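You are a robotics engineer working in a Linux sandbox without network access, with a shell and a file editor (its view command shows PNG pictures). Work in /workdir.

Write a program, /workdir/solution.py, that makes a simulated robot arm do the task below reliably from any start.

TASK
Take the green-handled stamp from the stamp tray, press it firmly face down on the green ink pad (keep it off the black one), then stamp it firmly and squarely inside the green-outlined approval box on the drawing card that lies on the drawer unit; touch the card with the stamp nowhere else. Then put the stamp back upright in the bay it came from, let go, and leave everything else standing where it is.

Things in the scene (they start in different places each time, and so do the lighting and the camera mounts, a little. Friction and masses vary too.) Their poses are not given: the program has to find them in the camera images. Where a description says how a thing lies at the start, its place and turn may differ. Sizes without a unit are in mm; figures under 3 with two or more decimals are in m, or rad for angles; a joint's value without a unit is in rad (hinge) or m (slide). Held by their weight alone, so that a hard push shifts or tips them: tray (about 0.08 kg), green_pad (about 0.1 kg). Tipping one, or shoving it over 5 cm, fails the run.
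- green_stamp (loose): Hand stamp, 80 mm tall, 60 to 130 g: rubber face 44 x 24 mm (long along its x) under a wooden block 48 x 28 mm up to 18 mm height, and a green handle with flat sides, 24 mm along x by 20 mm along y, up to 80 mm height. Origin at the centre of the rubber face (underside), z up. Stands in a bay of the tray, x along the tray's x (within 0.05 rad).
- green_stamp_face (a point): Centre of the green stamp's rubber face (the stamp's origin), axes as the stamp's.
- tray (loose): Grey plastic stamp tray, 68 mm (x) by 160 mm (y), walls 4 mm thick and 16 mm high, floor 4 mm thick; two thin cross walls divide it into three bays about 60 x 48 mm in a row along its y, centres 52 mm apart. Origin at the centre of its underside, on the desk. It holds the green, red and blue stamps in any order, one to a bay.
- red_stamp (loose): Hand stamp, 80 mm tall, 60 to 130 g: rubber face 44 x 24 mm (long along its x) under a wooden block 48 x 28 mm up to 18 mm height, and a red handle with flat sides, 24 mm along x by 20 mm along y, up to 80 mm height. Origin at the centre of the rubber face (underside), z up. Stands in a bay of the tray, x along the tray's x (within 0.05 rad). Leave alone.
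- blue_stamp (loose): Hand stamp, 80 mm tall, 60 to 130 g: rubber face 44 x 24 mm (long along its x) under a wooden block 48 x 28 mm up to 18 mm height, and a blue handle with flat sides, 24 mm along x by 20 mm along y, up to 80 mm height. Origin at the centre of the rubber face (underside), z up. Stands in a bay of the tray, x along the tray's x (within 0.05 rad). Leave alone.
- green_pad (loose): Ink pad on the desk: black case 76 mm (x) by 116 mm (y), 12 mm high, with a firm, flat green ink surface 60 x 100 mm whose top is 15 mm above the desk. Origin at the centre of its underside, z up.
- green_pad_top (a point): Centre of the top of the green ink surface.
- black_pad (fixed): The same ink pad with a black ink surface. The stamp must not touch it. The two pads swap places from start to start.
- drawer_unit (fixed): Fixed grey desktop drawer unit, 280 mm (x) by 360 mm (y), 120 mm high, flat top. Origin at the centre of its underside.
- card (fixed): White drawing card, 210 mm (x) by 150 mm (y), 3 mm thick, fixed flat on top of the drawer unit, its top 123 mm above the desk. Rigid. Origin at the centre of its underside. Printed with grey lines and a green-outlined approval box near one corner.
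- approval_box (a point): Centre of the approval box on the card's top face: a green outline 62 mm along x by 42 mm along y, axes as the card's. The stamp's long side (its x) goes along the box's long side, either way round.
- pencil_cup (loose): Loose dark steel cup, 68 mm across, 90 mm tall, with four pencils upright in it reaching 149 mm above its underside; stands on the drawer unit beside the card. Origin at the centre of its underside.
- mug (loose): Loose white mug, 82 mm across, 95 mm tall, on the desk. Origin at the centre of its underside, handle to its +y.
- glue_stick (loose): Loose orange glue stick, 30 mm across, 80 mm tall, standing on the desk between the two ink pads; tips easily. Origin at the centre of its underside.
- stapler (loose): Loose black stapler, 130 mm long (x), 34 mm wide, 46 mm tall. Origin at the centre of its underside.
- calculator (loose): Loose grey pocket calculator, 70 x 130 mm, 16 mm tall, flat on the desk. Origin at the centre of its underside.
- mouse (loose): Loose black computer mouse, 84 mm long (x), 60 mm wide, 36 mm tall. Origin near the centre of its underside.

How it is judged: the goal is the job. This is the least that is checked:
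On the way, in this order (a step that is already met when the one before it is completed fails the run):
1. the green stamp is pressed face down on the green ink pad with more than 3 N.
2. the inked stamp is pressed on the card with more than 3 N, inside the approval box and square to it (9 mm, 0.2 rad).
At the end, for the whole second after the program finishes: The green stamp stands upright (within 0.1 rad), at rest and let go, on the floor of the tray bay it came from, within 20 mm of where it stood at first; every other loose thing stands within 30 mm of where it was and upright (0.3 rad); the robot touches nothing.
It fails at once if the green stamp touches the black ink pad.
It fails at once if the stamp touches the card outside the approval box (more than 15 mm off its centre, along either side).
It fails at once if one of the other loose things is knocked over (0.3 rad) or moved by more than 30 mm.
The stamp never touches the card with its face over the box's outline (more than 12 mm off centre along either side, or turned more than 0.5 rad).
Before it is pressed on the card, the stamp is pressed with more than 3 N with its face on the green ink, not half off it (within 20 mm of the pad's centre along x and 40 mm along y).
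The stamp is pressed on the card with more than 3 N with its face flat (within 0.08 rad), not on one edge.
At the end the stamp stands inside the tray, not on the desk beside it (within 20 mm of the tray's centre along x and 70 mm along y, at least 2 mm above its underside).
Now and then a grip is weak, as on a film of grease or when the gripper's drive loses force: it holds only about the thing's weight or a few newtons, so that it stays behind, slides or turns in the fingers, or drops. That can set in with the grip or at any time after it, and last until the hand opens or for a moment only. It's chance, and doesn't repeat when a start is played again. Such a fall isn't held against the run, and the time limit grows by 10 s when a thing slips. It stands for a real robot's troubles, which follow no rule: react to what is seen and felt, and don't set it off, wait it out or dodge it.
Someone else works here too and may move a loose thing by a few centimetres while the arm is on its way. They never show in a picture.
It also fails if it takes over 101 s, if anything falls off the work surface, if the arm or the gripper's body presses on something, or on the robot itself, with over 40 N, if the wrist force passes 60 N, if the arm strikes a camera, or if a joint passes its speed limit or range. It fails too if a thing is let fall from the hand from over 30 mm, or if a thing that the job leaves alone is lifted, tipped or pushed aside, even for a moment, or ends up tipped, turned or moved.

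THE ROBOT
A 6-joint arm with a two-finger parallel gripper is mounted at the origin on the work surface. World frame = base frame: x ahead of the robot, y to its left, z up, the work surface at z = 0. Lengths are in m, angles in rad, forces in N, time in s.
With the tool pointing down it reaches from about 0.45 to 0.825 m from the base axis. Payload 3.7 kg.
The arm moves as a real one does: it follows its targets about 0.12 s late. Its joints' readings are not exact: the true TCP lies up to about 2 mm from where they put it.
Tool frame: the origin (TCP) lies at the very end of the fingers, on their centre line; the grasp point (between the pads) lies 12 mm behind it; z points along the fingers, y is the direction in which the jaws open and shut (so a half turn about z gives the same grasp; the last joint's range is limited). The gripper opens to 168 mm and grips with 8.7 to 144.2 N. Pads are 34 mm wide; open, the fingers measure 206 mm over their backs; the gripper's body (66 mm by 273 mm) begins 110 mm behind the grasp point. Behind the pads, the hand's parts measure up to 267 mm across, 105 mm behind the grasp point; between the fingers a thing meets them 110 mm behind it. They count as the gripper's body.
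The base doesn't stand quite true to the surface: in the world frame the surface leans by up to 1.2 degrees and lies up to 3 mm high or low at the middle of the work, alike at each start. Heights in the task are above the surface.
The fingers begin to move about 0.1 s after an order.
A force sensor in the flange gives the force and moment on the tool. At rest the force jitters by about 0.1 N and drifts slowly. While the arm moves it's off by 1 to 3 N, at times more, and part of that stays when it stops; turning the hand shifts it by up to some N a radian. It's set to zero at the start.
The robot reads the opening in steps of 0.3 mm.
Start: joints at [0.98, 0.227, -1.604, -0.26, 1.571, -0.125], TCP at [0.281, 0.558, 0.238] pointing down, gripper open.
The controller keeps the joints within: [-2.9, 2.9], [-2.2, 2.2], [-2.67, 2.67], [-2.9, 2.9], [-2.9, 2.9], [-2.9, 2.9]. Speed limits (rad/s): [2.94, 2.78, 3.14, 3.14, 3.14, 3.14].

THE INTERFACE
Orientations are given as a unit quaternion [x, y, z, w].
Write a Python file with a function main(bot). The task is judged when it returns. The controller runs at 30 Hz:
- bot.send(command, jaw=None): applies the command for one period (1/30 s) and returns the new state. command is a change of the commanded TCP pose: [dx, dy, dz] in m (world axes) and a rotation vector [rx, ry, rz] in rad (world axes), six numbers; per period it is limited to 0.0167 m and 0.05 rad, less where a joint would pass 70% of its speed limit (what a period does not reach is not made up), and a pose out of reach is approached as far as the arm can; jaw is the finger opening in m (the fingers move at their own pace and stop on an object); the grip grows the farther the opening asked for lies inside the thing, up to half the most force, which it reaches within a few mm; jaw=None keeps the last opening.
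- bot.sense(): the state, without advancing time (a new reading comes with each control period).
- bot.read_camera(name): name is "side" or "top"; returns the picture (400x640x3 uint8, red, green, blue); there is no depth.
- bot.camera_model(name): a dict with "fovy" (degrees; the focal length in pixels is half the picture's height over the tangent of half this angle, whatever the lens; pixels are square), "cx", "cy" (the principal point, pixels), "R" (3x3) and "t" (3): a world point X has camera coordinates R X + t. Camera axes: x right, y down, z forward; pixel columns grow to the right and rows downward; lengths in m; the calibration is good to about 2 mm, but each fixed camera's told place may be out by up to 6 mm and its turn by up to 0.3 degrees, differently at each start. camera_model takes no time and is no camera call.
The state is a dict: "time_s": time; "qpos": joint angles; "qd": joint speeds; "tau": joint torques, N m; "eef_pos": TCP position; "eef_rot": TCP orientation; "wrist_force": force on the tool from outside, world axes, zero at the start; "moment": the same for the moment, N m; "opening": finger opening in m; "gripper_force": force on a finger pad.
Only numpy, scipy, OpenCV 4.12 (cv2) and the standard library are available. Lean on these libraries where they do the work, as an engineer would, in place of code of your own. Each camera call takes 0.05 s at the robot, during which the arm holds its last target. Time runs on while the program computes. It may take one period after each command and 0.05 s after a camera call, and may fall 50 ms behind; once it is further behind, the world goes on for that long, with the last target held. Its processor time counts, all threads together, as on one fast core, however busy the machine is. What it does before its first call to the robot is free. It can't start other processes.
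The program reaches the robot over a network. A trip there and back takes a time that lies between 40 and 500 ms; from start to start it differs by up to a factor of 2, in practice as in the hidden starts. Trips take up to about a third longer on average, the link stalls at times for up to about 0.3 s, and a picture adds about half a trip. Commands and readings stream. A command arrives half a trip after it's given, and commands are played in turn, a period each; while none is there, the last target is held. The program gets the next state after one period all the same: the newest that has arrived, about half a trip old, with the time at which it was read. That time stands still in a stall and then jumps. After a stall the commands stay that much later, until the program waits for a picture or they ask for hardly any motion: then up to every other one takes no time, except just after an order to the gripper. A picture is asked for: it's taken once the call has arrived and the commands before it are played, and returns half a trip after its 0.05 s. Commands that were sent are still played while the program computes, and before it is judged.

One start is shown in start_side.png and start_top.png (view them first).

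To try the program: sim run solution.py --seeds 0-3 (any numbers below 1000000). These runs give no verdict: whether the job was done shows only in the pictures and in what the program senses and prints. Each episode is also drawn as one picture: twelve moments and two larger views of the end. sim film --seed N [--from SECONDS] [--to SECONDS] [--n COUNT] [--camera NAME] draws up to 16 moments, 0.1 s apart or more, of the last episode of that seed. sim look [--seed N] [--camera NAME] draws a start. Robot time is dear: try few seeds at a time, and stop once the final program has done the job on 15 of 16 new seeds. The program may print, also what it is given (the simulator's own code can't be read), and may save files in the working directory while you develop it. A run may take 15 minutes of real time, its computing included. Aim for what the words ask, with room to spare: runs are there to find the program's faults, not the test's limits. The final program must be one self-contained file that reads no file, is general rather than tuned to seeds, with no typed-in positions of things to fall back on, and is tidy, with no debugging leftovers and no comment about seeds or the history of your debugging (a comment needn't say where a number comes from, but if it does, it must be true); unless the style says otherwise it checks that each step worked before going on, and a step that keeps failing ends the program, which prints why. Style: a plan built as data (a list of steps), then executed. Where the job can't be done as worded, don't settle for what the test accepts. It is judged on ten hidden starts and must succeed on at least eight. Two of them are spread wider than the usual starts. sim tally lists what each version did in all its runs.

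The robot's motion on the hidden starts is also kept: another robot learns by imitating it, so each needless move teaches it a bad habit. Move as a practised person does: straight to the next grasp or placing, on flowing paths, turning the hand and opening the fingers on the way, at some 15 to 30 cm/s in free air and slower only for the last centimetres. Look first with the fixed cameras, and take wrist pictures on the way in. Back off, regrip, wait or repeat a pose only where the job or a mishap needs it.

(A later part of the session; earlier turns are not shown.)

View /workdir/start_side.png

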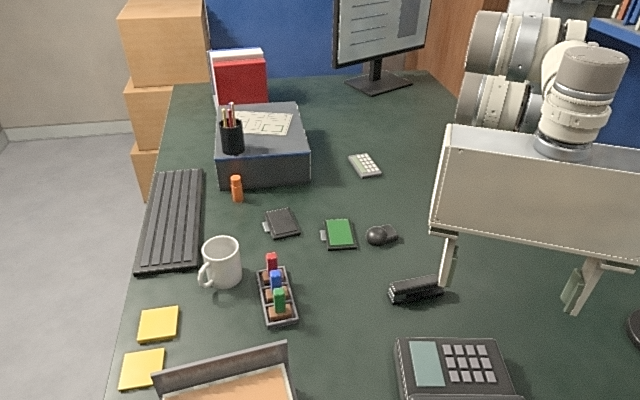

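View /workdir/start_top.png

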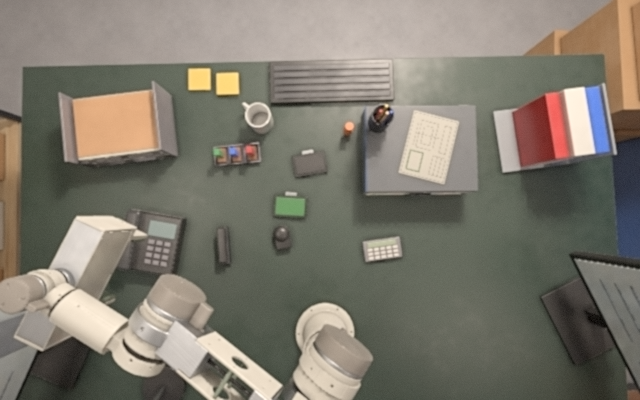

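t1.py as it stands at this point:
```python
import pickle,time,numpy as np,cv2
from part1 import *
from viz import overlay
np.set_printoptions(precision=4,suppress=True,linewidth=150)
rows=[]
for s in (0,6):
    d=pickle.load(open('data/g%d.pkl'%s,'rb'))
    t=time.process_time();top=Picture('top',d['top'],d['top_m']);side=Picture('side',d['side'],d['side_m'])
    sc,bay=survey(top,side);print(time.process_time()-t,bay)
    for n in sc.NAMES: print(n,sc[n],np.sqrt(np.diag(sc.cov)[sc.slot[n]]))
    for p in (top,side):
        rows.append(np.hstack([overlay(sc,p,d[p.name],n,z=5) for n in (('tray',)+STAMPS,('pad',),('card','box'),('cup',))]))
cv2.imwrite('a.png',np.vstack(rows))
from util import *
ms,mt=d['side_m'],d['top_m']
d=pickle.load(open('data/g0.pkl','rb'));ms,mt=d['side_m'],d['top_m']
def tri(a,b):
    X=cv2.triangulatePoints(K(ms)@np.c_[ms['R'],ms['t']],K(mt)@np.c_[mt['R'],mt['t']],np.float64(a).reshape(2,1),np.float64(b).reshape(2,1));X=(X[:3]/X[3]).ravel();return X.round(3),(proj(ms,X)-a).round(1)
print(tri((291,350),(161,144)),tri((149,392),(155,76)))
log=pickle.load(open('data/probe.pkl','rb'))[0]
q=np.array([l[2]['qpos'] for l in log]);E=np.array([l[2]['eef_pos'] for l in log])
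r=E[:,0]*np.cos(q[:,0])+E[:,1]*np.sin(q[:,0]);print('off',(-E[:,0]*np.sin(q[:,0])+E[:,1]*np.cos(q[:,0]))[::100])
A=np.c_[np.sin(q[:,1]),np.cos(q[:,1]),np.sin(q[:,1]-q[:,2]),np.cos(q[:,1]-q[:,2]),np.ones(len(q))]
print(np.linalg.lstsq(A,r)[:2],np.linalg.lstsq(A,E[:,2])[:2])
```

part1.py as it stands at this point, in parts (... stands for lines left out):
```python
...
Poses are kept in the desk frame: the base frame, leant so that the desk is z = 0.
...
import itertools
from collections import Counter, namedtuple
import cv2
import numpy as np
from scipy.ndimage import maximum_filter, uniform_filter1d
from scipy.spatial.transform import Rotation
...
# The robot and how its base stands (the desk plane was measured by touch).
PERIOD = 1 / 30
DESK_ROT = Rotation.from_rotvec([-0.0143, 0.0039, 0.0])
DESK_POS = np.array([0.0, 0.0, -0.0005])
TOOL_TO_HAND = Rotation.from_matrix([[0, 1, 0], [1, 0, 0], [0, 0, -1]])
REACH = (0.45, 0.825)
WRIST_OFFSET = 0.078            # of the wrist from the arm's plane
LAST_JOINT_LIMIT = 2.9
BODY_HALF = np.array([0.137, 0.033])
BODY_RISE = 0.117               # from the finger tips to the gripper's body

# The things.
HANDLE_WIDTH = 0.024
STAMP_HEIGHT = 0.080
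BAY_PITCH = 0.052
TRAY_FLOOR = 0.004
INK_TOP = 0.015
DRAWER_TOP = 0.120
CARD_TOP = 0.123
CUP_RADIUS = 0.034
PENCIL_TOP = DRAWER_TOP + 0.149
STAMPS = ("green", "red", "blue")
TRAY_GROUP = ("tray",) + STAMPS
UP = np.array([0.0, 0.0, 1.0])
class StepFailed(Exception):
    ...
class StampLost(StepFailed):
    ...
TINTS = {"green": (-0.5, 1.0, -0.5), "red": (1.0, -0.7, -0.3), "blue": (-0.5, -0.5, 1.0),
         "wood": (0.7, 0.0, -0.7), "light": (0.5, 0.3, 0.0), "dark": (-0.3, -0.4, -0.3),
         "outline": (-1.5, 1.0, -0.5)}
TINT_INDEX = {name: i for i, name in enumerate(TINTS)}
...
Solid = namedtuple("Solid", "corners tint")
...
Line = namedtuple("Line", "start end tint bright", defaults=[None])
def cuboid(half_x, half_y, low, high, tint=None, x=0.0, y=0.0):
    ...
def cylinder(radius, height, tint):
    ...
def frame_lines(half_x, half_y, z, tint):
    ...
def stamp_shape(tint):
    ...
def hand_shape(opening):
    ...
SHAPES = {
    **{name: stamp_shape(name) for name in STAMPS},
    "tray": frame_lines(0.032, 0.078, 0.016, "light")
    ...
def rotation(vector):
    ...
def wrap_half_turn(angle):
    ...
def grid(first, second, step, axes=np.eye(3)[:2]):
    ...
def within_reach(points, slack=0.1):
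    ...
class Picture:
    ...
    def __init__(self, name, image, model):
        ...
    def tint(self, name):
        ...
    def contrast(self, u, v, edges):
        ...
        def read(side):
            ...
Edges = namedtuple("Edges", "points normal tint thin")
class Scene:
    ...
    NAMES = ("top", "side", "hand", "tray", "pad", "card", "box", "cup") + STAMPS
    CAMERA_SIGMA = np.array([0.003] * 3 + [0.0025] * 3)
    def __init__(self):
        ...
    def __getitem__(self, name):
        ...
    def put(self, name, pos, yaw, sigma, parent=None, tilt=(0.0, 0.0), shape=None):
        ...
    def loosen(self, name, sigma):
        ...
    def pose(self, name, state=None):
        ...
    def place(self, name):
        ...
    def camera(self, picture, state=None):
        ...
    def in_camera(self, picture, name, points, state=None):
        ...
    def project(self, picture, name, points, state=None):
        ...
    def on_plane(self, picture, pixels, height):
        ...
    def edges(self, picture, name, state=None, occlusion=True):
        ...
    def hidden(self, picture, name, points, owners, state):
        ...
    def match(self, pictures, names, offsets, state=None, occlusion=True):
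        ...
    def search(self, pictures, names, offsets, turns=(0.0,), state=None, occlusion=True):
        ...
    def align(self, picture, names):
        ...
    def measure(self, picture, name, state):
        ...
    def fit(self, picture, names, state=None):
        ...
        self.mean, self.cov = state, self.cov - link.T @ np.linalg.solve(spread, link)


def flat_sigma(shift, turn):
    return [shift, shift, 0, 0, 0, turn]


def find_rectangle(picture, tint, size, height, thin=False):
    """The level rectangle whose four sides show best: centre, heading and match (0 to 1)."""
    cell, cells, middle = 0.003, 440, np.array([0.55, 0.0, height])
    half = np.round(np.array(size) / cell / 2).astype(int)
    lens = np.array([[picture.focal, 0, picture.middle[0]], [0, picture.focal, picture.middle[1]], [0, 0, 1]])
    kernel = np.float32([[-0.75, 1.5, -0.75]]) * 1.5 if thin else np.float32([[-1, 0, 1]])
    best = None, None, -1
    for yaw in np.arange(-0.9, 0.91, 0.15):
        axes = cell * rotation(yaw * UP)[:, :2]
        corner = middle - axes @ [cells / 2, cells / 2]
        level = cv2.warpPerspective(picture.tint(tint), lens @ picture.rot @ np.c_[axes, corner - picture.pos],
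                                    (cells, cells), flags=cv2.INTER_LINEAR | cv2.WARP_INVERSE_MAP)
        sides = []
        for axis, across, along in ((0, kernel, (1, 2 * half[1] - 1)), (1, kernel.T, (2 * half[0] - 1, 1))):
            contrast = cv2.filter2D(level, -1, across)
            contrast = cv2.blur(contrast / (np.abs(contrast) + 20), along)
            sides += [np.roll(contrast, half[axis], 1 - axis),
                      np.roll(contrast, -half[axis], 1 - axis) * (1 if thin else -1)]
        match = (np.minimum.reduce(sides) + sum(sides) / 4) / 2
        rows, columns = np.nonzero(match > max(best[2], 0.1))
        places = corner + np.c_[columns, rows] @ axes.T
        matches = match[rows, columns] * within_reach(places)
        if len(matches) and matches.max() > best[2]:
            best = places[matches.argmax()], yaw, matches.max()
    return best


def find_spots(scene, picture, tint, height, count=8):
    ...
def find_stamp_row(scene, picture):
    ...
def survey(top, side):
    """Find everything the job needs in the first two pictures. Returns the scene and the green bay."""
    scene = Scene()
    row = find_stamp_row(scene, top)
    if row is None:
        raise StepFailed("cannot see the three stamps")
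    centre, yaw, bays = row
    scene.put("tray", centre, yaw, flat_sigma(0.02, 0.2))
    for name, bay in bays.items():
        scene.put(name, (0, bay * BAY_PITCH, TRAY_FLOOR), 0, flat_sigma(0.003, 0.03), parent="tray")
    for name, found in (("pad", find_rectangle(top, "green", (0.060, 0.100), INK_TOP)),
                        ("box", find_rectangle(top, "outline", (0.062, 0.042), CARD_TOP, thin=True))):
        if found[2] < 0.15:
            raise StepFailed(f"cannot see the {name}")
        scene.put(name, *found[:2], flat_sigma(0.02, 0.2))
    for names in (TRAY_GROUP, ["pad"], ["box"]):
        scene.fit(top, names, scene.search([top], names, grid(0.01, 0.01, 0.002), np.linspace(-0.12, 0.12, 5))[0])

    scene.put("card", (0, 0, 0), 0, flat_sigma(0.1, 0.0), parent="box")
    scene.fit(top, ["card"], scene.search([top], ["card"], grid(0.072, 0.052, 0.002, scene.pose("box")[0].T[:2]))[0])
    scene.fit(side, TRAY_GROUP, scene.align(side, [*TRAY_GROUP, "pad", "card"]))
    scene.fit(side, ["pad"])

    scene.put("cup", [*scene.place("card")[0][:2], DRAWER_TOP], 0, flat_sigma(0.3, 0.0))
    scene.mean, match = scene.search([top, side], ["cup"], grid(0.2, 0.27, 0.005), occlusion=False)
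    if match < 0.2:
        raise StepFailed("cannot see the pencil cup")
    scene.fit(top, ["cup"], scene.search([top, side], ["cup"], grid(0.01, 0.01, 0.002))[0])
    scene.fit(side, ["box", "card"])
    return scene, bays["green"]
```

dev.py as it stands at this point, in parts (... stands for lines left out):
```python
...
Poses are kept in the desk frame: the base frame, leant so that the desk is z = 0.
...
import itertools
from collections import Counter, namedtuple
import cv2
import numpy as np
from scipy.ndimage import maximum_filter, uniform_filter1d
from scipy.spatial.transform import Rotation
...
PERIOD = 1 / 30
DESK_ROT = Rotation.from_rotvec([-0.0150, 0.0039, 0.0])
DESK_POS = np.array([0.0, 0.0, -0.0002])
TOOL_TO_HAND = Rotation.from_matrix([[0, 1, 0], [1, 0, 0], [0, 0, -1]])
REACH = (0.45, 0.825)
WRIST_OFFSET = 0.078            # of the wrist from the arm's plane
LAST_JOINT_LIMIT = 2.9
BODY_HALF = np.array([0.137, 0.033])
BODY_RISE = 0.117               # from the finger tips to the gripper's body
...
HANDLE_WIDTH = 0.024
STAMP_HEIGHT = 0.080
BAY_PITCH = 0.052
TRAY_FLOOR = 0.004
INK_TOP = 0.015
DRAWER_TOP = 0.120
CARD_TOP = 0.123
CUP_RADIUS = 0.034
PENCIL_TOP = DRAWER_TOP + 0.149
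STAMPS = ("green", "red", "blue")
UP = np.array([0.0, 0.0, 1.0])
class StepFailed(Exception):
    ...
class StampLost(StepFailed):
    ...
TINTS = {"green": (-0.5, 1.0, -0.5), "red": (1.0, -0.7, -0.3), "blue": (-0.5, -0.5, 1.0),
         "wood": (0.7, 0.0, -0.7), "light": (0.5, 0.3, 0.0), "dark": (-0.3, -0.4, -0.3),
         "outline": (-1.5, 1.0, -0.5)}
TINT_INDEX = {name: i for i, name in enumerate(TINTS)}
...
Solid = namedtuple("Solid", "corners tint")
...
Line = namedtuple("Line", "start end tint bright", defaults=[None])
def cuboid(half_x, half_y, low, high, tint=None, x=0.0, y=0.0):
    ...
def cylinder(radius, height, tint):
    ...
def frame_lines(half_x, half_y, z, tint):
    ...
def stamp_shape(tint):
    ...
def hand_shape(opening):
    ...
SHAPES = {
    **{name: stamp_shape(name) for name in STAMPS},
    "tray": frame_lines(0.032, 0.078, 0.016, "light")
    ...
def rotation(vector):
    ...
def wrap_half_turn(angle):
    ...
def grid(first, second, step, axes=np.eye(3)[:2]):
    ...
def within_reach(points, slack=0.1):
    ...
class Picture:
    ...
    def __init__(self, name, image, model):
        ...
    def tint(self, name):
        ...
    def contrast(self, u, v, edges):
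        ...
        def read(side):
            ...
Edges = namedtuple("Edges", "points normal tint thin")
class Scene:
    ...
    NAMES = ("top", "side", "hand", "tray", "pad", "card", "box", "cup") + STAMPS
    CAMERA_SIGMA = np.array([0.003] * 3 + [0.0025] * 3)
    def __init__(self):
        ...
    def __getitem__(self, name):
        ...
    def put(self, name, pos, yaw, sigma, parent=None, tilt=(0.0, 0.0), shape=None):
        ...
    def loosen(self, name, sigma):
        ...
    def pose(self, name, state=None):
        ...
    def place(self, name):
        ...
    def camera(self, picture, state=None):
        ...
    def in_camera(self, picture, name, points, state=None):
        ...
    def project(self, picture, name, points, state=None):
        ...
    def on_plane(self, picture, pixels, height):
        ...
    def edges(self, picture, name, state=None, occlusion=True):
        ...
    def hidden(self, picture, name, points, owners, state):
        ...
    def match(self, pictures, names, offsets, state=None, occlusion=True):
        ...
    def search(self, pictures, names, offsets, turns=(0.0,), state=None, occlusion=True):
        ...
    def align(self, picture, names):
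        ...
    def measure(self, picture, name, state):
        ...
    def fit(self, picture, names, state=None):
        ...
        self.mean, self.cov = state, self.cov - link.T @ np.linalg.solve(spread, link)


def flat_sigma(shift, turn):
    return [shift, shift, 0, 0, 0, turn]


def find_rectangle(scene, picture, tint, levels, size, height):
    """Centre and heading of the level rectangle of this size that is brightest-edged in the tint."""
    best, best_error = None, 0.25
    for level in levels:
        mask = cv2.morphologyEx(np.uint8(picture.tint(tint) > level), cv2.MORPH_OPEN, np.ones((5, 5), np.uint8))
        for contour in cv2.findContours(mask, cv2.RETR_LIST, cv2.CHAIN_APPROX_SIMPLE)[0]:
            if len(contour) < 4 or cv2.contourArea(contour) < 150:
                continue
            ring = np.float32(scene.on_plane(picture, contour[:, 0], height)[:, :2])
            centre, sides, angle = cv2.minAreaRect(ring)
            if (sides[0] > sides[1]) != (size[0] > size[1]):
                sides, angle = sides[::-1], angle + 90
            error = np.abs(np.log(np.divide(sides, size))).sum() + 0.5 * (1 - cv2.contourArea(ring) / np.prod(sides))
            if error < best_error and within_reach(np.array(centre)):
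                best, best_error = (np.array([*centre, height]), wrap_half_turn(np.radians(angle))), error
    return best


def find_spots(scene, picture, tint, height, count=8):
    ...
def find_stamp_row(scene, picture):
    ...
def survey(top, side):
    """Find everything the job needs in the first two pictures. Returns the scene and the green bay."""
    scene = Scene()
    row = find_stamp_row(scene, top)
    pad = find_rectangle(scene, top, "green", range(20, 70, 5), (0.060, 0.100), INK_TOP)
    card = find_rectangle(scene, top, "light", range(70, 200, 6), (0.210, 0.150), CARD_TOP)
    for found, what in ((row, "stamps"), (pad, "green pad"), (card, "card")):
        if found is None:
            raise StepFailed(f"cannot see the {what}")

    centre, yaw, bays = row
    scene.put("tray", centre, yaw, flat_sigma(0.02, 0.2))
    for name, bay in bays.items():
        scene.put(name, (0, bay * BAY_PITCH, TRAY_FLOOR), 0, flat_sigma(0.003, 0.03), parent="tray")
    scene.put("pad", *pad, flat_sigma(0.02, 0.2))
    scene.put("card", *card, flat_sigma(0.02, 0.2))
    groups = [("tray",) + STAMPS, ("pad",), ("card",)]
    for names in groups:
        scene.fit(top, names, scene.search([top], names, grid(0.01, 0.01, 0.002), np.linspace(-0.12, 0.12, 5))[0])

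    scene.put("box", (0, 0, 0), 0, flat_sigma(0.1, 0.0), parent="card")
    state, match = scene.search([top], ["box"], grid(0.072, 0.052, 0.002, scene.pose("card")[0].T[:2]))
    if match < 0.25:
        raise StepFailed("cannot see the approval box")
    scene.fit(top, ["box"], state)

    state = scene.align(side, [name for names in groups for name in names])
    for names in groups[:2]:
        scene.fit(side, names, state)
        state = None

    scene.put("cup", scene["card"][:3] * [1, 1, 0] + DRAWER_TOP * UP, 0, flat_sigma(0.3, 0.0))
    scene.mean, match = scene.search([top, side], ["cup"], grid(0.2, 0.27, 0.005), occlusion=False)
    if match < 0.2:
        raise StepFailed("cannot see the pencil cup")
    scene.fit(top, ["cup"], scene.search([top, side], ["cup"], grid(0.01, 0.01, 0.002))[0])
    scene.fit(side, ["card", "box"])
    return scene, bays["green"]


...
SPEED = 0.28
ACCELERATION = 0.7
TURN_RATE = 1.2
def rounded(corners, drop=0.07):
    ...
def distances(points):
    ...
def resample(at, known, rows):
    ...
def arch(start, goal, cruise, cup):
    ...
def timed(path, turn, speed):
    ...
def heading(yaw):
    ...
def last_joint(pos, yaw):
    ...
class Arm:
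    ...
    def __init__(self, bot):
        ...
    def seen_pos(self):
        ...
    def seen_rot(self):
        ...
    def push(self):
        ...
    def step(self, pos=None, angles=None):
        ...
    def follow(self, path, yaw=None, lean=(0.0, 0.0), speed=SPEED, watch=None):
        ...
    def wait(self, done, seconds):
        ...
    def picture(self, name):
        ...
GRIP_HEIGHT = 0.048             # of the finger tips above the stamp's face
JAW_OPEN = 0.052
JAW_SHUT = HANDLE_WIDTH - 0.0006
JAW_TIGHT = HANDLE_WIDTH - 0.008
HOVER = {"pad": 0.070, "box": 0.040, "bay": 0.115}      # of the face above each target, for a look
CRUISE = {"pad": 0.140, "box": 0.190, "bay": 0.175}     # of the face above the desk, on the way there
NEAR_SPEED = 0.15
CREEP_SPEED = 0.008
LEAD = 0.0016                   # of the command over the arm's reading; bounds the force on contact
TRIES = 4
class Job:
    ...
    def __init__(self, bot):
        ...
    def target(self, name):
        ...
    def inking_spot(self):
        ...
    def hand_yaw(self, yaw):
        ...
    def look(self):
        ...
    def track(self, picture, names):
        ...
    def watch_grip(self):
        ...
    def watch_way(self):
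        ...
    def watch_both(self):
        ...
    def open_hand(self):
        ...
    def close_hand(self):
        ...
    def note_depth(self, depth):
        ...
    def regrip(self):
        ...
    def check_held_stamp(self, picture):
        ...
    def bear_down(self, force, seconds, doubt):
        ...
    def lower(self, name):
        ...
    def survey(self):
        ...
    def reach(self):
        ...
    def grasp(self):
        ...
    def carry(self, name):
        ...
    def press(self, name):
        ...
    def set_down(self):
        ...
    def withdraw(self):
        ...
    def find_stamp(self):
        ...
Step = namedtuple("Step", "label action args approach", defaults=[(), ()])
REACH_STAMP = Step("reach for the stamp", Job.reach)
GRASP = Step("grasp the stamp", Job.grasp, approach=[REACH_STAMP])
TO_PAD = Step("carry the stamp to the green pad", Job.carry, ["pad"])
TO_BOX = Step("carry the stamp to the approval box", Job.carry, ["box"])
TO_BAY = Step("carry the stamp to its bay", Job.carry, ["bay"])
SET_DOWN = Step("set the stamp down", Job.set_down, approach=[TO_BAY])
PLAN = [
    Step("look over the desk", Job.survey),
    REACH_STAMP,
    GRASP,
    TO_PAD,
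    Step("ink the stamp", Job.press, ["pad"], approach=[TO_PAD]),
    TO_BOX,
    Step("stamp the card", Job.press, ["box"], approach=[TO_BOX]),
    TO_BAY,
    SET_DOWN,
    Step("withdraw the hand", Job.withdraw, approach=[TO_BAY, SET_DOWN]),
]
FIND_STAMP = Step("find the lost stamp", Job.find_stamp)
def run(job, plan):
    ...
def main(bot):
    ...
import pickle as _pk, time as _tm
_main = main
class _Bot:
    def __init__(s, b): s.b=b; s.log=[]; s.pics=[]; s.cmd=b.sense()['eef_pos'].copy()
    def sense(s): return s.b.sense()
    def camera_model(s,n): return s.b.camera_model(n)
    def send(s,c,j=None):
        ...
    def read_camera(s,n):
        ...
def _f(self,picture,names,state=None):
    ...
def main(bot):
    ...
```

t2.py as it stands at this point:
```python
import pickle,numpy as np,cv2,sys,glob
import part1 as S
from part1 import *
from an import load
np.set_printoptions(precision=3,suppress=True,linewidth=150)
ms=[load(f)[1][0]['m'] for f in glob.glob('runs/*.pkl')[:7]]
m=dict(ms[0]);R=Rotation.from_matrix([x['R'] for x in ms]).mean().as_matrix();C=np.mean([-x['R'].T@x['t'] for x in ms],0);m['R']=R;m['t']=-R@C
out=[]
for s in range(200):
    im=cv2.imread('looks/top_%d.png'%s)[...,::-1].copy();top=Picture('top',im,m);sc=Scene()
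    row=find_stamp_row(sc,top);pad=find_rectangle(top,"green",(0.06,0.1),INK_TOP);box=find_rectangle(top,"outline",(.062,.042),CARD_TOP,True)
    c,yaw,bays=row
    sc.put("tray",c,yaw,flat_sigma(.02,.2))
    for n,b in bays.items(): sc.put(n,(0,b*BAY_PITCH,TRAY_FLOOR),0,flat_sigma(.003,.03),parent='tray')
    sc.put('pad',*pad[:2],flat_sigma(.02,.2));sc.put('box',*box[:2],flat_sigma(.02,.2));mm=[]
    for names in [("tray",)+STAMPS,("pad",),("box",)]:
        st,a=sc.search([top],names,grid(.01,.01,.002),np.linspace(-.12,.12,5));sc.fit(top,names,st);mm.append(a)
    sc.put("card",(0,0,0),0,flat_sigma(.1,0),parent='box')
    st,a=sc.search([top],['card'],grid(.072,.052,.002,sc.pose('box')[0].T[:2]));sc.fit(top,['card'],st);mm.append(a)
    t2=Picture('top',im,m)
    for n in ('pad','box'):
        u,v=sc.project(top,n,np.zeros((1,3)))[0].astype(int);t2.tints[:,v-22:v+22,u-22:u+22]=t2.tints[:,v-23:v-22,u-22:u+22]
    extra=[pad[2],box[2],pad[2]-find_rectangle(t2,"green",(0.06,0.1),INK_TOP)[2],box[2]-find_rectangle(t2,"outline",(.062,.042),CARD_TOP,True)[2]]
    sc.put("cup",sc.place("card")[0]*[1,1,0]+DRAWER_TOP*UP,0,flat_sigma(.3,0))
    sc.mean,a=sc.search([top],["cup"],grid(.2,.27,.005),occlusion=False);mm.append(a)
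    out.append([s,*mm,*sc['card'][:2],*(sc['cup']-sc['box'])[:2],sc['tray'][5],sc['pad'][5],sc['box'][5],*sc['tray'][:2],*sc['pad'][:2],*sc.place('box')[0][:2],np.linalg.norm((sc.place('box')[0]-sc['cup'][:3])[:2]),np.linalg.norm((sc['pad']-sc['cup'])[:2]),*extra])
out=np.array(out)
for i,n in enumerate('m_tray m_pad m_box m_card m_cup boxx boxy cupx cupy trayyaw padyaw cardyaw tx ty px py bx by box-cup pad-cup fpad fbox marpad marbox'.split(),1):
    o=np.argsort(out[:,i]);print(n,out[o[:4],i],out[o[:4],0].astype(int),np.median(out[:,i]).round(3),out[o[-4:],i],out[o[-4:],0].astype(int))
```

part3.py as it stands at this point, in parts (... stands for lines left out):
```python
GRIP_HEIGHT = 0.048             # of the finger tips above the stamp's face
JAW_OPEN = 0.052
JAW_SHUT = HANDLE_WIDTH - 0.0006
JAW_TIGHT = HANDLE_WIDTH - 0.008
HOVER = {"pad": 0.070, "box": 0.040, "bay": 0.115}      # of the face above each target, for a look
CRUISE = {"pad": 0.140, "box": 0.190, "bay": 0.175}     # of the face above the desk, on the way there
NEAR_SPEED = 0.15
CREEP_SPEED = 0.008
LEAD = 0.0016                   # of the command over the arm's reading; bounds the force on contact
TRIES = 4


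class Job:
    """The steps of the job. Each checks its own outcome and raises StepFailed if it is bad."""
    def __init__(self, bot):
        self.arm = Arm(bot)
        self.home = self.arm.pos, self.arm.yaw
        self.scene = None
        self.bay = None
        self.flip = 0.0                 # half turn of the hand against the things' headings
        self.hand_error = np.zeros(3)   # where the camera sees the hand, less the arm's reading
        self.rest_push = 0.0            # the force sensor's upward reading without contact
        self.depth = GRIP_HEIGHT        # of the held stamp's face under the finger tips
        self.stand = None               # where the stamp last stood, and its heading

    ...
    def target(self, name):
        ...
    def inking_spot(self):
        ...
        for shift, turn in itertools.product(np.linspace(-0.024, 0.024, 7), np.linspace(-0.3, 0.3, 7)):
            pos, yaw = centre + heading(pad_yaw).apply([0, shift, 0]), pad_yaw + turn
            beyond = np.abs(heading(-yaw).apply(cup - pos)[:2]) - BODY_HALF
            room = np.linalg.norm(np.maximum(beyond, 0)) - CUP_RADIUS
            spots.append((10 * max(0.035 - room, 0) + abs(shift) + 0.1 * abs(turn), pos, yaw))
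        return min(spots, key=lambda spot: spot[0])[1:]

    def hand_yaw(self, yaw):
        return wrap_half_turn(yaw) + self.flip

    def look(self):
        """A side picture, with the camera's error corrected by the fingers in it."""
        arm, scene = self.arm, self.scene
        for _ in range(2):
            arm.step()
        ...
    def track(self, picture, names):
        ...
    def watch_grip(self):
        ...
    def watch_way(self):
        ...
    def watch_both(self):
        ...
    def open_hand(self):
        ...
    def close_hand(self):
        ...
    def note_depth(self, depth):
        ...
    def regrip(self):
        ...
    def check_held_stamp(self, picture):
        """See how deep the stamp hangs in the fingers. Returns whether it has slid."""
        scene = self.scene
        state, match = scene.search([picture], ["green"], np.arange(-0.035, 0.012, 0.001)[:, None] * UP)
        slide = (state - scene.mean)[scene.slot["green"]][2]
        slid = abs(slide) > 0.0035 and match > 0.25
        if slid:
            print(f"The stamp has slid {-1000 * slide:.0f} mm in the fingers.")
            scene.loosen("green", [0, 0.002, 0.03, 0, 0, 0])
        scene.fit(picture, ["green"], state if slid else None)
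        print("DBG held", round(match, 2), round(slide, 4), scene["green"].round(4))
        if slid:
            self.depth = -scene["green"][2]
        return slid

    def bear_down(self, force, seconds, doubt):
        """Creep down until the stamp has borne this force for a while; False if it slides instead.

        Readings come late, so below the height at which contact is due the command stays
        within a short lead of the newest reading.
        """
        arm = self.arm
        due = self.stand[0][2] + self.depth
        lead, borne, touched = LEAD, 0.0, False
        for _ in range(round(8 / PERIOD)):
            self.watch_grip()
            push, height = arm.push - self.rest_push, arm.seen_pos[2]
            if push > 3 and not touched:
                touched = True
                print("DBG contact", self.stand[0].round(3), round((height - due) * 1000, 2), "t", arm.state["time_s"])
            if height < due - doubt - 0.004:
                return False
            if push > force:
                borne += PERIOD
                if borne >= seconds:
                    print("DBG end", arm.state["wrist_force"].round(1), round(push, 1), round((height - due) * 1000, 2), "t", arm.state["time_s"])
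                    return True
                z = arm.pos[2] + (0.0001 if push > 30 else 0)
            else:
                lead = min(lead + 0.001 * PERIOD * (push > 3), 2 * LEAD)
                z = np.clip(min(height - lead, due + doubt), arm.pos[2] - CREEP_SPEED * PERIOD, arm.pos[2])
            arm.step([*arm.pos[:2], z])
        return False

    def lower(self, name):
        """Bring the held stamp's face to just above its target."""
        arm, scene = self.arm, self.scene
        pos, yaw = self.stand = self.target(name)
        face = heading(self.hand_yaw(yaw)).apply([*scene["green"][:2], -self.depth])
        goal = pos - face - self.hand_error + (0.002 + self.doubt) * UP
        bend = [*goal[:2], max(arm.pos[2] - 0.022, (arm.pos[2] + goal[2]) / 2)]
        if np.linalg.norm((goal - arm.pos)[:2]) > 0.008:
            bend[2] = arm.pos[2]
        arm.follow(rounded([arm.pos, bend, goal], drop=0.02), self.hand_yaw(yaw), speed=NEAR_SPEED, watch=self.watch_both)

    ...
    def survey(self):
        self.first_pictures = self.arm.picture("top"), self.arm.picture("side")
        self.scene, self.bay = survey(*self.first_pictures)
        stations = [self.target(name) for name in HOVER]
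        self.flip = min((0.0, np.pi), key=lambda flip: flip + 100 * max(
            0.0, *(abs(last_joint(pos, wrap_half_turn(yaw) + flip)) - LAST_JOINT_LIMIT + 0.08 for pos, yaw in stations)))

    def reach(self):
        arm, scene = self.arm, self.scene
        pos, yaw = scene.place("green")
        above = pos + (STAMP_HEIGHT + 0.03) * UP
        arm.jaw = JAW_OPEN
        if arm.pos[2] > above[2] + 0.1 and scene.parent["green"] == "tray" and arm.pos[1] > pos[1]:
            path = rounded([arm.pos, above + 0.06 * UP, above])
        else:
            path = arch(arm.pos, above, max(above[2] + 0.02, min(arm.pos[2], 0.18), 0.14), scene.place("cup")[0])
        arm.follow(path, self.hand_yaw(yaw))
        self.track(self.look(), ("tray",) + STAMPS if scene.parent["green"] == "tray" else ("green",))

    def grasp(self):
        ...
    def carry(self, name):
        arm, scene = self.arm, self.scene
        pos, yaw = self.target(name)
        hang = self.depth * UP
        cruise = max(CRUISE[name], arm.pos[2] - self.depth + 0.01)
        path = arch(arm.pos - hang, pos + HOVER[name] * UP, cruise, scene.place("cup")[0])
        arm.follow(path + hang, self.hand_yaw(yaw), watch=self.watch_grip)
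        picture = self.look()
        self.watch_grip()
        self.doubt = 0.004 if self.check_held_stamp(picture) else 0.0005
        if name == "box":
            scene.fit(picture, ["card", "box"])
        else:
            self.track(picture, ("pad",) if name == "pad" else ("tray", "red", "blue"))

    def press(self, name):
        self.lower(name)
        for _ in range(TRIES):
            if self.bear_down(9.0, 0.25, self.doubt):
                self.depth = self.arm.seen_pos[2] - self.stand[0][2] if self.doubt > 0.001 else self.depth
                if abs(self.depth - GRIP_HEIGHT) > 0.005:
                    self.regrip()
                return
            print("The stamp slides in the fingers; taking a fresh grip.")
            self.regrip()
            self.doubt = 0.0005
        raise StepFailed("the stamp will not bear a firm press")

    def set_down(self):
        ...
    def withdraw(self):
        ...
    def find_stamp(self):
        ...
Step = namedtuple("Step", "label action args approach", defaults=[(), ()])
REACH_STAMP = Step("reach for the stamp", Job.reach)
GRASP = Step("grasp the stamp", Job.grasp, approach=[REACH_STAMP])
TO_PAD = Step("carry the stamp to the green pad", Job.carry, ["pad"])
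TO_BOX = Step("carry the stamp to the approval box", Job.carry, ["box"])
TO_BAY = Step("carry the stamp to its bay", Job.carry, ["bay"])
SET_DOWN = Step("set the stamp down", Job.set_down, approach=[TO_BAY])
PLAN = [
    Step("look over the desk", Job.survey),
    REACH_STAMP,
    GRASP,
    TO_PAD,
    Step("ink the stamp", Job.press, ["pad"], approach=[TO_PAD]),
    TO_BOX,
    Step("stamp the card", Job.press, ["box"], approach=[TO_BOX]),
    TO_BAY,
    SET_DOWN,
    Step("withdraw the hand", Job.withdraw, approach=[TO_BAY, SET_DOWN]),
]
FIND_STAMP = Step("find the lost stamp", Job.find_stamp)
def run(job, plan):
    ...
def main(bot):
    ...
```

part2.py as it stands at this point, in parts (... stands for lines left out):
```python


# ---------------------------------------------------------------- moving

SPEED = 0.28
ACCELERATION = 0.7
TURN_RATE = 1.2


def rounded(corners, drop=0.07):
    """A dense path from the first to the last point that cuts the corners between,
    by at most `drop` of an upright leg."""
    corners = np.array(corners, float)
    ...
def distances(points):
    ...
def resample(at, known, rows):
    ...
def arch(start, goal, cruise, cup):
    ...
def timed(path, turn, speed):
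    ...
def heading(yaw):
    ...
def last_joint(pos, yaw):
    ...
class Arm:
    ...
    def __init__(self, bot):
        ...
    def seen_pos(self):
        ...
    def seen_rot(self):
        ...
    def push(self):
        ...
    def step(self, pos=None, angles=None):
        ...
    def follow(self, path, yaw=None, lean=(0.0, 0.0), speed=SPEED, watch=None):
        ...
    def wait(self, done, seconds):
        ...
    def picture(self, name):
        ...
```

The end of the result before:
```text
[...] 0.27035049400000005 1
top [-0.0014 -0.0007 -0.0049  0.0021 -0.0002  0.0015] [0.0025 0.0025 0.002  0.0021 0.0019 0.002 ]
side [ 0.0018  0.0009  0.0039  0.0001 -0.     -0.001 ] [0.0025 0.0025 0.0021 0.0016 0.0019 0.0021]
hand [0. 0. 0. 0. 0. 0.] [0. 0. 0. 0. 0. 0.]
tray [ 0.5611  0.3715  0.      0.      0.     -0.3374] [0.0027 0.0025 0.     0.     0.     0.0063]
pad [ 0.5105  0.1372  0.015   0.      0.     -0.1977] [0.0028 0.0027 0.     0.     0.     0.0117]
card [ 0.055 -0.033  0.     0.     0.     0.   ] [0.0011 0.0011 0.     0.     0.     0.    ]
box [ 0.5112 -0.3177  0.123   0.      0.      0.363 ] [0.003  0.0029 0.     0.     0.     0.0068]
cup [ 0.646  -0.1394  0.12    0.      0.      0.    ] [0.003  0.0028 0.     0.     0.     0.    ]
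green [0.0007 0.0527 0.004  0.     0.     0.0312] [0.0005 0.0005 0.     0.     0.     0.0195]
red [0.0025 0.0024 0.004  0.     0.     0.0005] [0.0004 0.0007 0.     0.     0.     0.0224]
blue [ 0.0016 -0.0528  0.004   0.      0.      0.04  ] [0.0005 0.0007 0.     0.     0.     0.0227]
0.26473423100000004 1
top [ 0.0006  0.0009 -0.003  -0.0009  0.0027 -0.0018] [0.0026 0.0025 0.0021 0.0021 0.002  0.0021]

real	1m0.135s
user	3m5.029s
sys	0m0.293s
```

```bash
cd /workdir; python3 - <<'E'
s=open('part1.py').read()
s=s.replace("size, height, thin=False):","size, height):").replace("0.003, 440,","0.005, 270,")
s=s.replace("    kernel = np.float32([[-0.75, 1.5, -0.75]]) * 1.5 if thin else np.float32([[-1, 0, 1]])\n","    kernel = np.float32([[-1, 0, 1]])\n")
s=s.replace("np.arange(-0.9, 0.91, 0.15)","np.arange(-0.9, 0.91, 3 * cell / max(size))")
s=s.replace("""[np.roll(contrast, half[axis], 1 - axis),
                      np.roll(contrast, -half[axis], 1 - axis) * (1 if thin else -1)]""","[np.roll(contrast, half[axis], 1 - axis), -np.roll(contrast, -half[axis], 1 - axis)]")
s=s.replace('''("box", find_rectangle(top, "outline", (0.062, 0.042), CARD_TOP, thin=True))''','''("card", find_rectangle(top, "light", (0.210, 0.150), CARD_TOP))''')
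s=s.replace('''(TRAY_GROUP, ["pad"], ["box"]):''','''(TRAY_GROUP, ["pad"], ["card"]):''')
a=s.index('    scene.put("card", (0, 0, 0)');b=s.index("    scene.fit(side, TRAY_GROUP")
s=s[:a]+'''    scene.put("box", (0, 0, 0), 0, flat_sigma(0.1, 0.0), parent="card")
    state, match = scene.search([top], ["box"], grid(0.072, 0.052, 0.002, scene.pose("card")[0].T[:2]))
    if match < 0.3:
        raise StepFailed("cannot see the approval box")
    scene.fit(top, ["box"], state)
'''+s[b:]
s=s.replace("np.linspace(-0.12, 0.12, 5))[0])","np.linspace(-0.12, 0.12, 7))[0])")
open('part1.py','w').write(s)
s=open('t2.py').read()
s=s.replace('"outline",(.062,.042),CARD_TOP,True','"light",(.21,.15),CARD_TOP').replace("sc.put('box',*box","sc.put('card',*box").replace('("pad",),("box",)]','("pad",),("card",)]').replace('''sc.put("card",(0,0,0),0,flat_sigma(.1,0),parent='box')''','''sc.put("box",(0,0,0),0,flat_sigma(.1,0),parent='card')''').replace("['card'],grid(.072,.052,.002,sc.pose('box')[0].T[:2]));sc.fit(top,['card']","['box'],grid(.072,.052,.002,sc.pose('card')[0].T[:2]));sc.fit(top,['box']").replace("('pad','box')","('pad','card')").replace("t2.tints[:,v-22:v+22,u-22:u+22]=t2.tints[:,v-23:v-22,u-22:u+22]","k=22 if n=='pad' else 42;t2.tints[:,v-k:v+k,u-k:u+k]=t2.tints[:,v-k-1:v-k,u-k:u+k]").replace("*sc['card'][:2],*(sc['cup']-sc['box'])","*sc['box'][:2],*(sc['cup']-sc['card'])").replace("sc['box'][5]","sc['card'][5]").replace("m_box m_card","m_card m_box").replace("-.12,.12,5","-.12,.12,7")
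open('t2.py','w').write(s)
E
OMP_NUM_THREADS=1 python3 t2.py; OMP_NUM_THREADS=1 python3 t1.py | head -1
```

```text
m_tray [0.24  0.248 0.256 0.273] [151 196 142 106] 0.367 [0.435 0.438 0.443 0.451] [104  53 181  65]
m_pad [0.245 0.295 0.329 0.333] [ 41 108 116  69] 0.4 [0.435 0.439 0.443 0.447] [168 179  94  88]
m_card [0.369 0.396 0.397 0.437] [ 53 149 147 134] 0.619 [0.661 0.664 0.667 0.669] [ 31 107 146 139]
m_box [0.523 0.543 0.554 0.559] [183  53  71 147] 0.599 [0.621 0.622 0.622 0.623] [ 56 124  74 119]
m_cup [0.339 0.341 0.352 0.355] [ 57 125  83   1] 0.493 [0.662 0.665 0.669 0.679] [ 52  39  14 182]
boxx [-0.059 -0.058 -0.058 -0.058] [ 53 143 189 124] -0.055 [-0.054 -0.054 -0.054 -0.053] [101  11   4  31]
boxy [0.033 0.033 0.033 0.033] [ 93 130 183 141] 0.035 [0.037 0.037 0.037 0.038] [ 82 134 149  53]
cupx [-0.035 -0.03  -0.025 -0.025] [137  79 145  76] 0.04 [0.1   0.1   0.115 0.115] [ 92 129  98  54]
cupy [0.12  0.155 0.155 0.155] [130  62  36 129] 0.18 [0.205 0.205 0.205 0.21 ] [ 72  11 132  53]
trayyaw [-0.354 -0.345 -0.342 -0.34 ] [ 89 112  79  94] -0.024 [0.351 0.351 0.356 0.359] [116  44 126  97]
padyaw [-0.216 -0.216 -0.215 -0.212] [  3  48 162  23] -0.001 [0.206 0.213 0.23  0.232] [ 16 184 100 118]
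cardyaw [-0.489 -0.422 -0.421 -0.421] [  7  86  15 139] -0.018 [0.446 0.458 0.466 0.47 ] [ 72 137 168   9]
tx [0.353 0.361 0.366 0.368] [168  85 172  44] 0.515 [0.638 0.644 0.644 0.645] [ 10  92  14 176]
ty [0.143 0.145 0.146 0.163] [137 193 178  24] 0.298 [0.416 0.422 0.428 0.446] [109 171  94 155]
px [0.396 0.398 0.401 0.406] [  7 170 121 117] 0.589 [0.731 0.732 0.732 0.734] [ 25 199  41 115]
py [-0.114 -0.111 -0.101 -0.093] [195  33  27 163] 0.04 [0.163 0.17  0.174 0.176] [ 90   5 136 138]
bx [0.356 0.358 0.36  0.364] [192  96 154  67] 0.475 [0.587 0.589 0.592 0.593] [  5 103  64 128]
by [-0.453 -0.45  -0.449 -0.449] [ 75  91 149 195] -0.346 [-0.219 -0.218 -0.217 -0.205] [102 176  31 116]
box-cup [0.123 0.127 0.13  0.13 ] [145  22 130 199] 0.175 [0.225 0.227 0.23  0.233] [ 54   0 185  92]
pad-cup [0.121 0.129 0.134 0.141] [163 150 102  58] 0.249 [0.416 0.419 0.428 0.452] [ 91  96   7 192]
fpad [0.28  0.344 0.364 0.374] [ 41 108  69 102] 0.451 [0.493 0.497 0.498 0.498] [120 168  94  88]
fbox [0.352 0.37  0.373 0.382] [149  53 147 134] 0.662 [0.706 0.71  0.712 0.713] [ 27  61 157 163]
marpad [0.113 0.146 0.161 0.179] [ 41 108 102 196] 0.284 [0.349 0.36  0.446 0.471] [ 94 120  32  78]
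marbox [0.121 0.14  0.153 0.165] [147 149  53 134] 0.386 [0.461 0.466 0.479 0.48 ] [175 165  46  90]
0.17252383699999996 1
```

```bash
cd /workdir; python3 - <<'E'
s=open('part3.py').read()
def rep(a,b):
    global s
    assert a in s,a
    s=s.replace(a,b)
rep('''    def hand_yaw(self, yaw):
        return wrap_half_turn(yaw) + self.flip
''','''    def hand_yaw(self, *stations):
        """The hand's heading at the first (place, heading): of the two ways round, the nearer
        one that leaves the last joint in its range at all the stations."""
        def cost(flip):
            excess = max(abs(last_joint(pos, wrap_half_turn(yaw) + flip)) for pos, yaw in stations) - LAST_JOINT_LIMIT
            return abs(wrap_half_turn(stations[0][1]) + flip - self.arm.yaw) + 1000 * max(excess, 0)

        return wrap_half_turn(stations[0][1]) + min(np.pi * np.arange(-2, 2), key=cost)
''')
rep("        self.flip = 0.0                 # half turn of the hand against the things' headings\n","")
a=s.index("        stations = [self.target");b=s.index("    def reach(")
s=s[:a]+"\n"+s[b:]
rep("arm.follow(path, self.hand_yaw(yaw))","arm.follow(path, self.hand_yaw((pos, yaw), *map(self.target, HOVER)))")
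s=s.replace("self.hand_yaw(yaw)","self.hand_yaw((pos, yaw))")
rep('''        state, match = scene.search([picture], ["green"], np.arange(-0.035, 0.012, 0.001)[:, None] * UP)
        slide = (state - scene.mean)[scene.slot["green"]][2]
        slid = abs(slide) > 0.0035 and match > 0.25
''','''        slides = np.arange(0, 0.035, 0.001)
        matches = scene.match([picture], ["green"], -slides[:, None] * UP)
        slide, match = slides[matches.argmax()], matches.max()
        slid = slide > 0.0025 and match > max(matches[0] + 0.06, 0.2)
        state = scene.mean.copy()
        state[scene.slot["green"]][2] -= slide
''')
rep("{-1000 * slide:.0f}","{1000 * slide:.0f}")
rep("round(slide, 4), scene","round(slide, 4), round(matches[0],2), scene")
rep("min(height - lead, due + doubt)","min(height - lead, due + doubt - 0.001)")
rep("else 0.0005","else 0.0")
rep("self.doubt = 0.0005","self.doubt = 0.0")
rep("(0.002 + self.doubt)","(0.0025 + self.doubt)")
rep("CREEP_SPEED = 0.008","CREEP_SPEED = 0.010")
open('part3.py','w').write(s)
s=open('part1.py').read()
rep("LAST_JOINT_LIMIT = 2.9","LAST_JOINT_LIMIT = 2.83         # its range, less a margin")
rep("row = find_stamp_row(scene, top)","row = find_stamp_row(scene, top) or find_stamp_row(scene, side)")
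open('part1.py','w').write(s)
s=open('part2.py').read()
rep("TURN_RATE = 1.2","TURN_RATE = 1.35")
open('part2.py','w').write(s)
E
cat part1.py part2.py part3.py logger.py > dev.py; sim run dev.py --seeds 41,130,149,163,168,151,9,22 > out.txt; grep -vE "DBG (look|reach|grasp|carry|ink|stamp the|set|withd)" out.txt
```

```text
seed 41: ran (22.46 s, 0.34 s of it while the program computed)
  peaks (forces smoothed over 0.04 s; joint_speed as a share of its limit): {'wrist_N': 14.22, 'joint_speed': 0.33}; upsets: ['green_pad was moved 15 mm at 2.9 s']
  printed:
    DBG tray match 0.5 [0. 0. 0. 0. 0. 0.] [-0.0003 -0.0001  0.    ]
    DBG grip 18.16989094018936 0.024069 [-0.3 -1.3 -1.1]
    DBG held 0.36 0.0 0.36 [-0.     -0.0006 -0.0487  0.      0.      0.    ]
    DBG pad match 0.45 [ 0.001 -0.016  0.     0.     0.     0.   ] [-0.0005 -0.0002  0.    ]
    DBG contact [0.718 0.01  0.015] -0.04 t 8.825
    DBG end [-2.6 -1.1 10.2] 10.9 -0.13 t 9.3917
    DBG held 0.35 0.0 0.35 [ 0.     -0.001  -0.0487  0.      0.      0.    ]
    DBG contact [ 0.502 -0.354  0.123] -0.42 t 14.2167
    DBG end [-7.6  2.2 11.9] 12.4 -0.47 t 14.5167
    DBG held 0.29 0.0 0.29 [ 0.0001 -0.0014 -0.049   0.      0.      0.    ]
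    DBG tray match 0.57 [0. 0. 0. 0. 0. 0.] [-0.     -0.0002  0.    ]
    DBG contact [0.628 0.177 0.004] -0.13 t 19.5333
    DBG end [-2.1 -1.4  7.6] 8.4 -0.13 t 19.5333
    DBG final 0.4 [ 0.001  -0.0522  0.004   0.      0.      0.2   ]
    The card is stamped and the stamp is back in its bay.
    /workdir/runs/r215399330.pkl
seed 130: ran (21.74 s, 0.32 s of it while the program computed)
  peaks (forces smoothed over 0.04 s; joint_speed as a share of its limit): {'wrist_N': 20.48, 'joint_speed': 0.28}; upsets: ['green_pad was moved 34 mm at 2.4 s']
  printed:
    DBG tray match 0.53 [0.    0.001 0.    0.    0.    0.   ] [ 0.0002 -0.      0.    ]
    DBG grip 4.86543595790863 0.024747 [0.1 0.8 0.2]
    DBG held 0.52 0.001 0.51 [-0.0001 -0.     -0.0495  0.      0.      0.    ]
    DBG pad match 0.32 [0.027 0.017 0.    0.    0.    0.045] [-0.0002 -0.0001  0.    ]
    DBG contact [0.698 0.137 0.015] 0.04 t 8.2083
    DBG end [-2.   0.8  9.8] 10.1 0.04 t 8.7083
    DBG held 0.51 0.001 0.51 [-0.0001  0.     -0.0496  0.      0.      0.    ]
    DBG contact [ 0.483 -0.333  0.123] -0.27 t 13.45
    DBG end [-9.4  7.2 16.5] 17.1 -0.33 t 13.8833
    DBG held 0.49 0.0 0.49 [-0.0001 -0.0005 -0.0497  0.      0.      0.    ]
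    DBG tray match 0.5 [0.    0.001 0.    0.    0.    0.   ] [ 0.0003 -0.0002  0.    ]
    DBG contact [0.492 0.246 0.004] -0.03 t 18.9333
    DBG end [-2.4  1.3 11. ] 11.4 -0.03 t 18.9333
    DBG final 0.53 [0.    0.052 0.004 0.    0.    0.   ]
    The card is stamped and the stamp is back in its bay.
    /workdir/runs/r215399670.pkl
seed 149: ran (21.45 s, 0.33 s of it while the program computed)
  peaks (forces smoothed over 0.04 s; joint_speed as a share of its limit): {'wrist_N': 13.72, 'joint_speed': 0.36}; upsets: ['green_pad was moved 23 mm at 5.9 s']
  printed:
    DBG tray match 0.47 [0.001 0.    0.    0.    0.    0.   ] [-0.0001 -0.0005  0.    ]
    DBG grip 18.778669238090515 0.024408 [ 0.1  2.5 -1.5]
    DBG held 0.38 0.0 0.38 [ 0.     -0.0008 -0.0488  0.      0.      0.    ]
    DBG pad match 0.38 [-0.027  0.005  0.     0.     0.     0.105] [-0.0004 -0.0001  0.    ]
    DBG contact [ 0.483 -0.049  0.015] -0.07 t 8.2583
    DBG end [-2.7  3.8 12.9] 13.5 -0.13 t 8.6917
    DBG held 0.34 0.0 0.34 [ 0.     -0.0009 -0.0488  0.      0.      0.    ]
    DBG contact [ 0.474 -0.431  0.123] -0.52 t 13.075
    DBG end [-4.   6.8  9.9] 10.5 -0.56 t 13.3417
    DBG held 0.29 0.0 0.29 [ 0.0001 -0.0012 -0.0491  0.      0.      0.    ]
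    DBG tray match 0.53 [0. 0. 0. 0. 0. 0.] [-0.0001 -0.0005  0.    ]
    DBG contact [0.505 0.236 0.004] -0.1 t 18.7167
    DBG end [-0.1  2.8  5.7] 6.9 -0.1 t 18.7167
    DBG final 0.38 [ 0.0008 -0.0012  0.004   0.      0.      0.    ]
    The card is stamped and the stamp is back in its bay.
    /workdir/runs/r215400791.pkl
seed 163: ran (22.36 s, 0.35 s of it while the program computed)
  peaks (forces smoothed over 0.04 s; joint_speed as a share of its limit): {'wrist_N': 19.87, 'joint_speed': 0.35}
  printed:
    DBG tray match 0.58 [0. 0. 0. 0. 0. 0.] [0.0002 0.0001 0.    ]
    DBG grip 10.209745466709137 0.024069 [-1.7  0.8 -0.8]
    DBG held 0.49 0.001 0.49 [-0.      0.     -0.0491  0.      0.      0.    ]
    DBG pad match 0.5 [0.001 0.    0.    0.    0.    0.   ] [-0.0002  0.      0.    ]
    DBG contact [ 0.497 -0.078  0.015] -0.01 t 8.9167
    DBG end [-4.2  1.9 12.3] 12.7 -0.01 t 9.4167
    DBG held 0.49 0.0 0.49 [-0.     -0.     -0.0492  0.      0.      0.    ]
    DBG contact [ 0.445 -0.361  0.123] -0.39 t 13.475
    DBG end [-9.8  8.5 16. ] 16.5 -0.43 t 13.9083
    DBG held 0.47 0.0 0.47 [ 0.     -0.0011 -0.0494  0.      0.      0.    ]
    DBG tray match 0.62 [0. 0. 0. 0. 0. 0.] [ 0.     -0.0002  0.    ]
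    DBG contact [0.579 0.321 0.004] -0.07 t 19.4667
    DBG end [-2.2  1.3  3.7] 4.0 -0.07 t 19.4667
    DBG final 0.49 [ 0.0014 -0.0503  0.004   0.      0.     -0.1   ]
    The card is stamped and the stamp is back in its bay.
    /workdir/runs/r215399262.pkl
seed 168: ran (20.74 s, 0.33 s of it while the program computed)
  peaks (forces smoothed over 0.04 s; joint_speed as a share of its limit): {'wrist_N': 14.75, 'joint_speed': 0.48}
  printed:
    DBG tray match 0.41 [0.    0.001 0.    0.    0.    0.   ] [ 0.     -0.0003  0.    ]
    DBG grip 11.986707597970963 0.024069 [-1.2  0.1 -0.4]
    DBG held 0.36 0.001 0.35 [-0.      0.0005 -0.0497  0.      0.      0.    ]
    DBG pad match 0.47 [0.    0.001 0.    0.    0.    0.   ] [-0.0004 -0.0002  0.    ]
    DBG contact [0.463 0.069 0.015] 0.09 t 7.6167
    DBG end [-3.5  0.4 12.3] 12.7 0.08 t 8.0833
    DBG held 0.4 0.0 0.4 [-0.0001  0.0005 -0.0496  0.      0.      0.    ]
    DBG contact [ 0.539 -0.324  0.123] -0.22 t 12.2333
    DBG end [-7.6  4.8 12.4] 13.1 -0.23 t 12.6667
    DBG held 0.3 0.0 0.3 [-0.0001  0.0006 -0.0494  0.      0.      0.    ]
    DBG tray match 0.47 [0. 0. 0. 0. 0. 0.] [ 0.0002 -0.0001 -0.    ]
    DBG contact [0.357 0.341 0.004] -0.17 t 18.0167
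    DBG end [-4.  -1.1 10.5] 11.4 -0.17 t 18.0167
    DBG final 0.32 [-0.0008  0.0532  0.004   0.      0.      0.1   ]
    The card is stamped and the stamp is back in its bay.
    /workdir/runs/r215412201.pkl
seed 151: ran (22.51 s, 0.32 s of it while the program computed)
  peaks (forces smoothed over 0.04 s; joint_speed as a share of its limit): {'wrist_N': 13.02, 'joint_speed': 0.39}
  printed:
    DBG tray match 0.47 [0. 0. 0. 0. 0. 0.] [-0.0001  0.0001  0.    ]
    DBG grip 25.593192040997494 0.024747 [-0.6 -0.7 -1.3]
    DBG held 0.48 0.001 0.48 [-0.      0.0002 -0.0493  0.      0.      0.    ]
    DBG pad match 0.46 [0.    0.001 0.    0.    0.    0.   ] [-0.0003  0.      0.    ]
    DBG contact [0.614 0.044 0.015] 0.02 t 8.2333
    DBG end [-3.8 -0.1 12.3] 12.6 -0.12 t 8.7667
    DBG held 0.5 0.001 0.5 [-0.0001  0.0003 -0.0494  0.      0.      0.    ]
    DBG contact [ 0.464 -0.415  0.123] -0.46 t 13.5667
    DBG end [-4.   5.1 10.9] 11.4 -0.59 t 13.8667
    DBG held 0.47 0.0 0.47 [-0.     -0.0003 -0.0497  0.      0.      0.    ]
    DBG tray match 0.49 [0. 0. 0. 0. 0. 0.] [-0.0001 -0.      0.    ]
    DBG contact [0.493 0.374 0.004] -0.18 t 19.6833
    DBG end [-0.4  0.2  3.5] 3.7 -0.18 t 19.6833
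    DBG final 0.47 [ 0.0012  0.0539  0.004   0.      0.     -0.1   ]
    The card is stamped and the stamp is back in its bay.
    /workdir/runs/r215414309.pkl
seed 9: ran (23.62 s, 0.33 s of it while the program computed)
  peaks (forces smoothed over 0.04 s; joint_speed as a share of its limit): {'wrist_N': 12.42, 'joint_speed': 0.36}; upsets: ['green_pad was moved 22 mm at 6.9 s']
  printed:
    DBG tray match 0.48 [0.    0.001 0.    0.    0.    0.   ] [ 0.0005 -0.      0.    ]
    DBG grip 18.864963948726654 0.024408 [-5.9 -0.3 -1.2]
    DBG held 0.49 0.0 0.49 [-0.0001  0.0005 -0.0489  0.      0.      0.    ]
    DBG pad match 0.46 [-0.019 -0.011  0.     0.     0.     0.   ] [0.0002 0.     0.    ]
    DBG contact [0.481 0.027 0.015] -0.02 t 9.1667
    DBG end [-8.5  0.9 11.5] 12.0 -0.05 t 9.6
    DBG held 0.51 0.0 0.51 [-0.0001  0.0009 -0.0491  0.      0.      0.    ]
    DBG contact [ 0.379 -0.413  0.123] -0.57 t 14.5333
    DBG end [-7.7  2.2  9.1] 9.6 -0.6 t 14.8667
    DBG held 0.47 0.0 0.47 [-0.0001  0.0018 -0.0492  0.      0.      0.    ]
    DBG tray match 0.5 [-0.001  0.     0.     0.     0.     0.   ] [-0.0001 -0.      0.    ]
    DBG contact [0.551 0.332 0.004] -0.14 t 20.7917
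    DBG end [-6.2 -0.   5. ] 5.3 -0.14 t 20.7917
    DBG final 0.44 [ 0.0002  0.001   0.004   0.      0.     -0.2   ]
    The card is stamped and the stamp is back in its bay.
    /workdir/runs/r215414066.pkl
seed 22: ran (23.98 s, 0.34 s of it while the program computed)
  peaks (forces smoothed over 0.04 s; joint_speed as a share of its limit): {'wrist_N': 19.48, 'joint_speed': 0.34}
  printed:
    DBG tray match 0.48 [0. 0. 0. 0. 0. 0.] [-0.0002 -0.0004  0.    ]
    DBG grip 21.27238428220153 0.024747 [ 0.7 -0.5  0.3]
    DBG held 0.45 0.002 0.45 [-0.0001  0.     -0.0492  0.      0.      0.    ]
    DBG pad match 0.45 [0.    0.001 0.    0.    0.    0.   ] [-0.0004 -0.0001  0.    ]
    DBG contact [0.614 0.103 0.015] 0.15 t 8.45
    DBG end [-2.9 -0.1 10.3] 11.0 0.14 t 9.0167
    DBG held 0.46 0.001 0.46 [-0.      0.0002 -0.0494  0.      0.      0.    ]
    DBG contact [ 0.502 -0.277  0.123] -0.13 t 13.775
    DBG end [-9.2  6.6 15.4] 16.3 -0.15 t 14.2417
    DBG held 0.34 0.0 0.34 [-0.     -0.0004 -0.0496  0.      0.      0.    ]
    DBG tray match 0.55 [0. 0. 0. 0. 0. 0.] [ 0.0003 -0.0007  0.    ]
    DBG contact [0.559 0.398 0.004] -0.05 t 21.0917
    DBG end [-0.3 -1.   5.4] 6.0 -0.05 t 21.0917
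    DBG final 0.43 [0.0003 0.055  0.004  0.     0.     0.    ]
    The card is stamped and the stamp is back in its bay.
    /workdir/runs/r215414886.pkl
seed 9 drawn, picture: /workdir/pics/film_25_9.png
seed 22 drawn, picture: /workdir/pics/film_25_22.png
seed 41 drawn, picture: /workdir/pics/film_25_41.png
seed 130 drawn, picture: /workdir/pics/film_25_130.png
seed 149 drawn, picture: /workdir/pics/film_25_149.png
seed 151 drawn, picture: /workdir/pics/film_25_151.png
seed 163 drawn, picture: /workdir/pics/film_25_163.png
seed 168 drawn, picture: /workdir/pics/film_25_168.png
8 run
```

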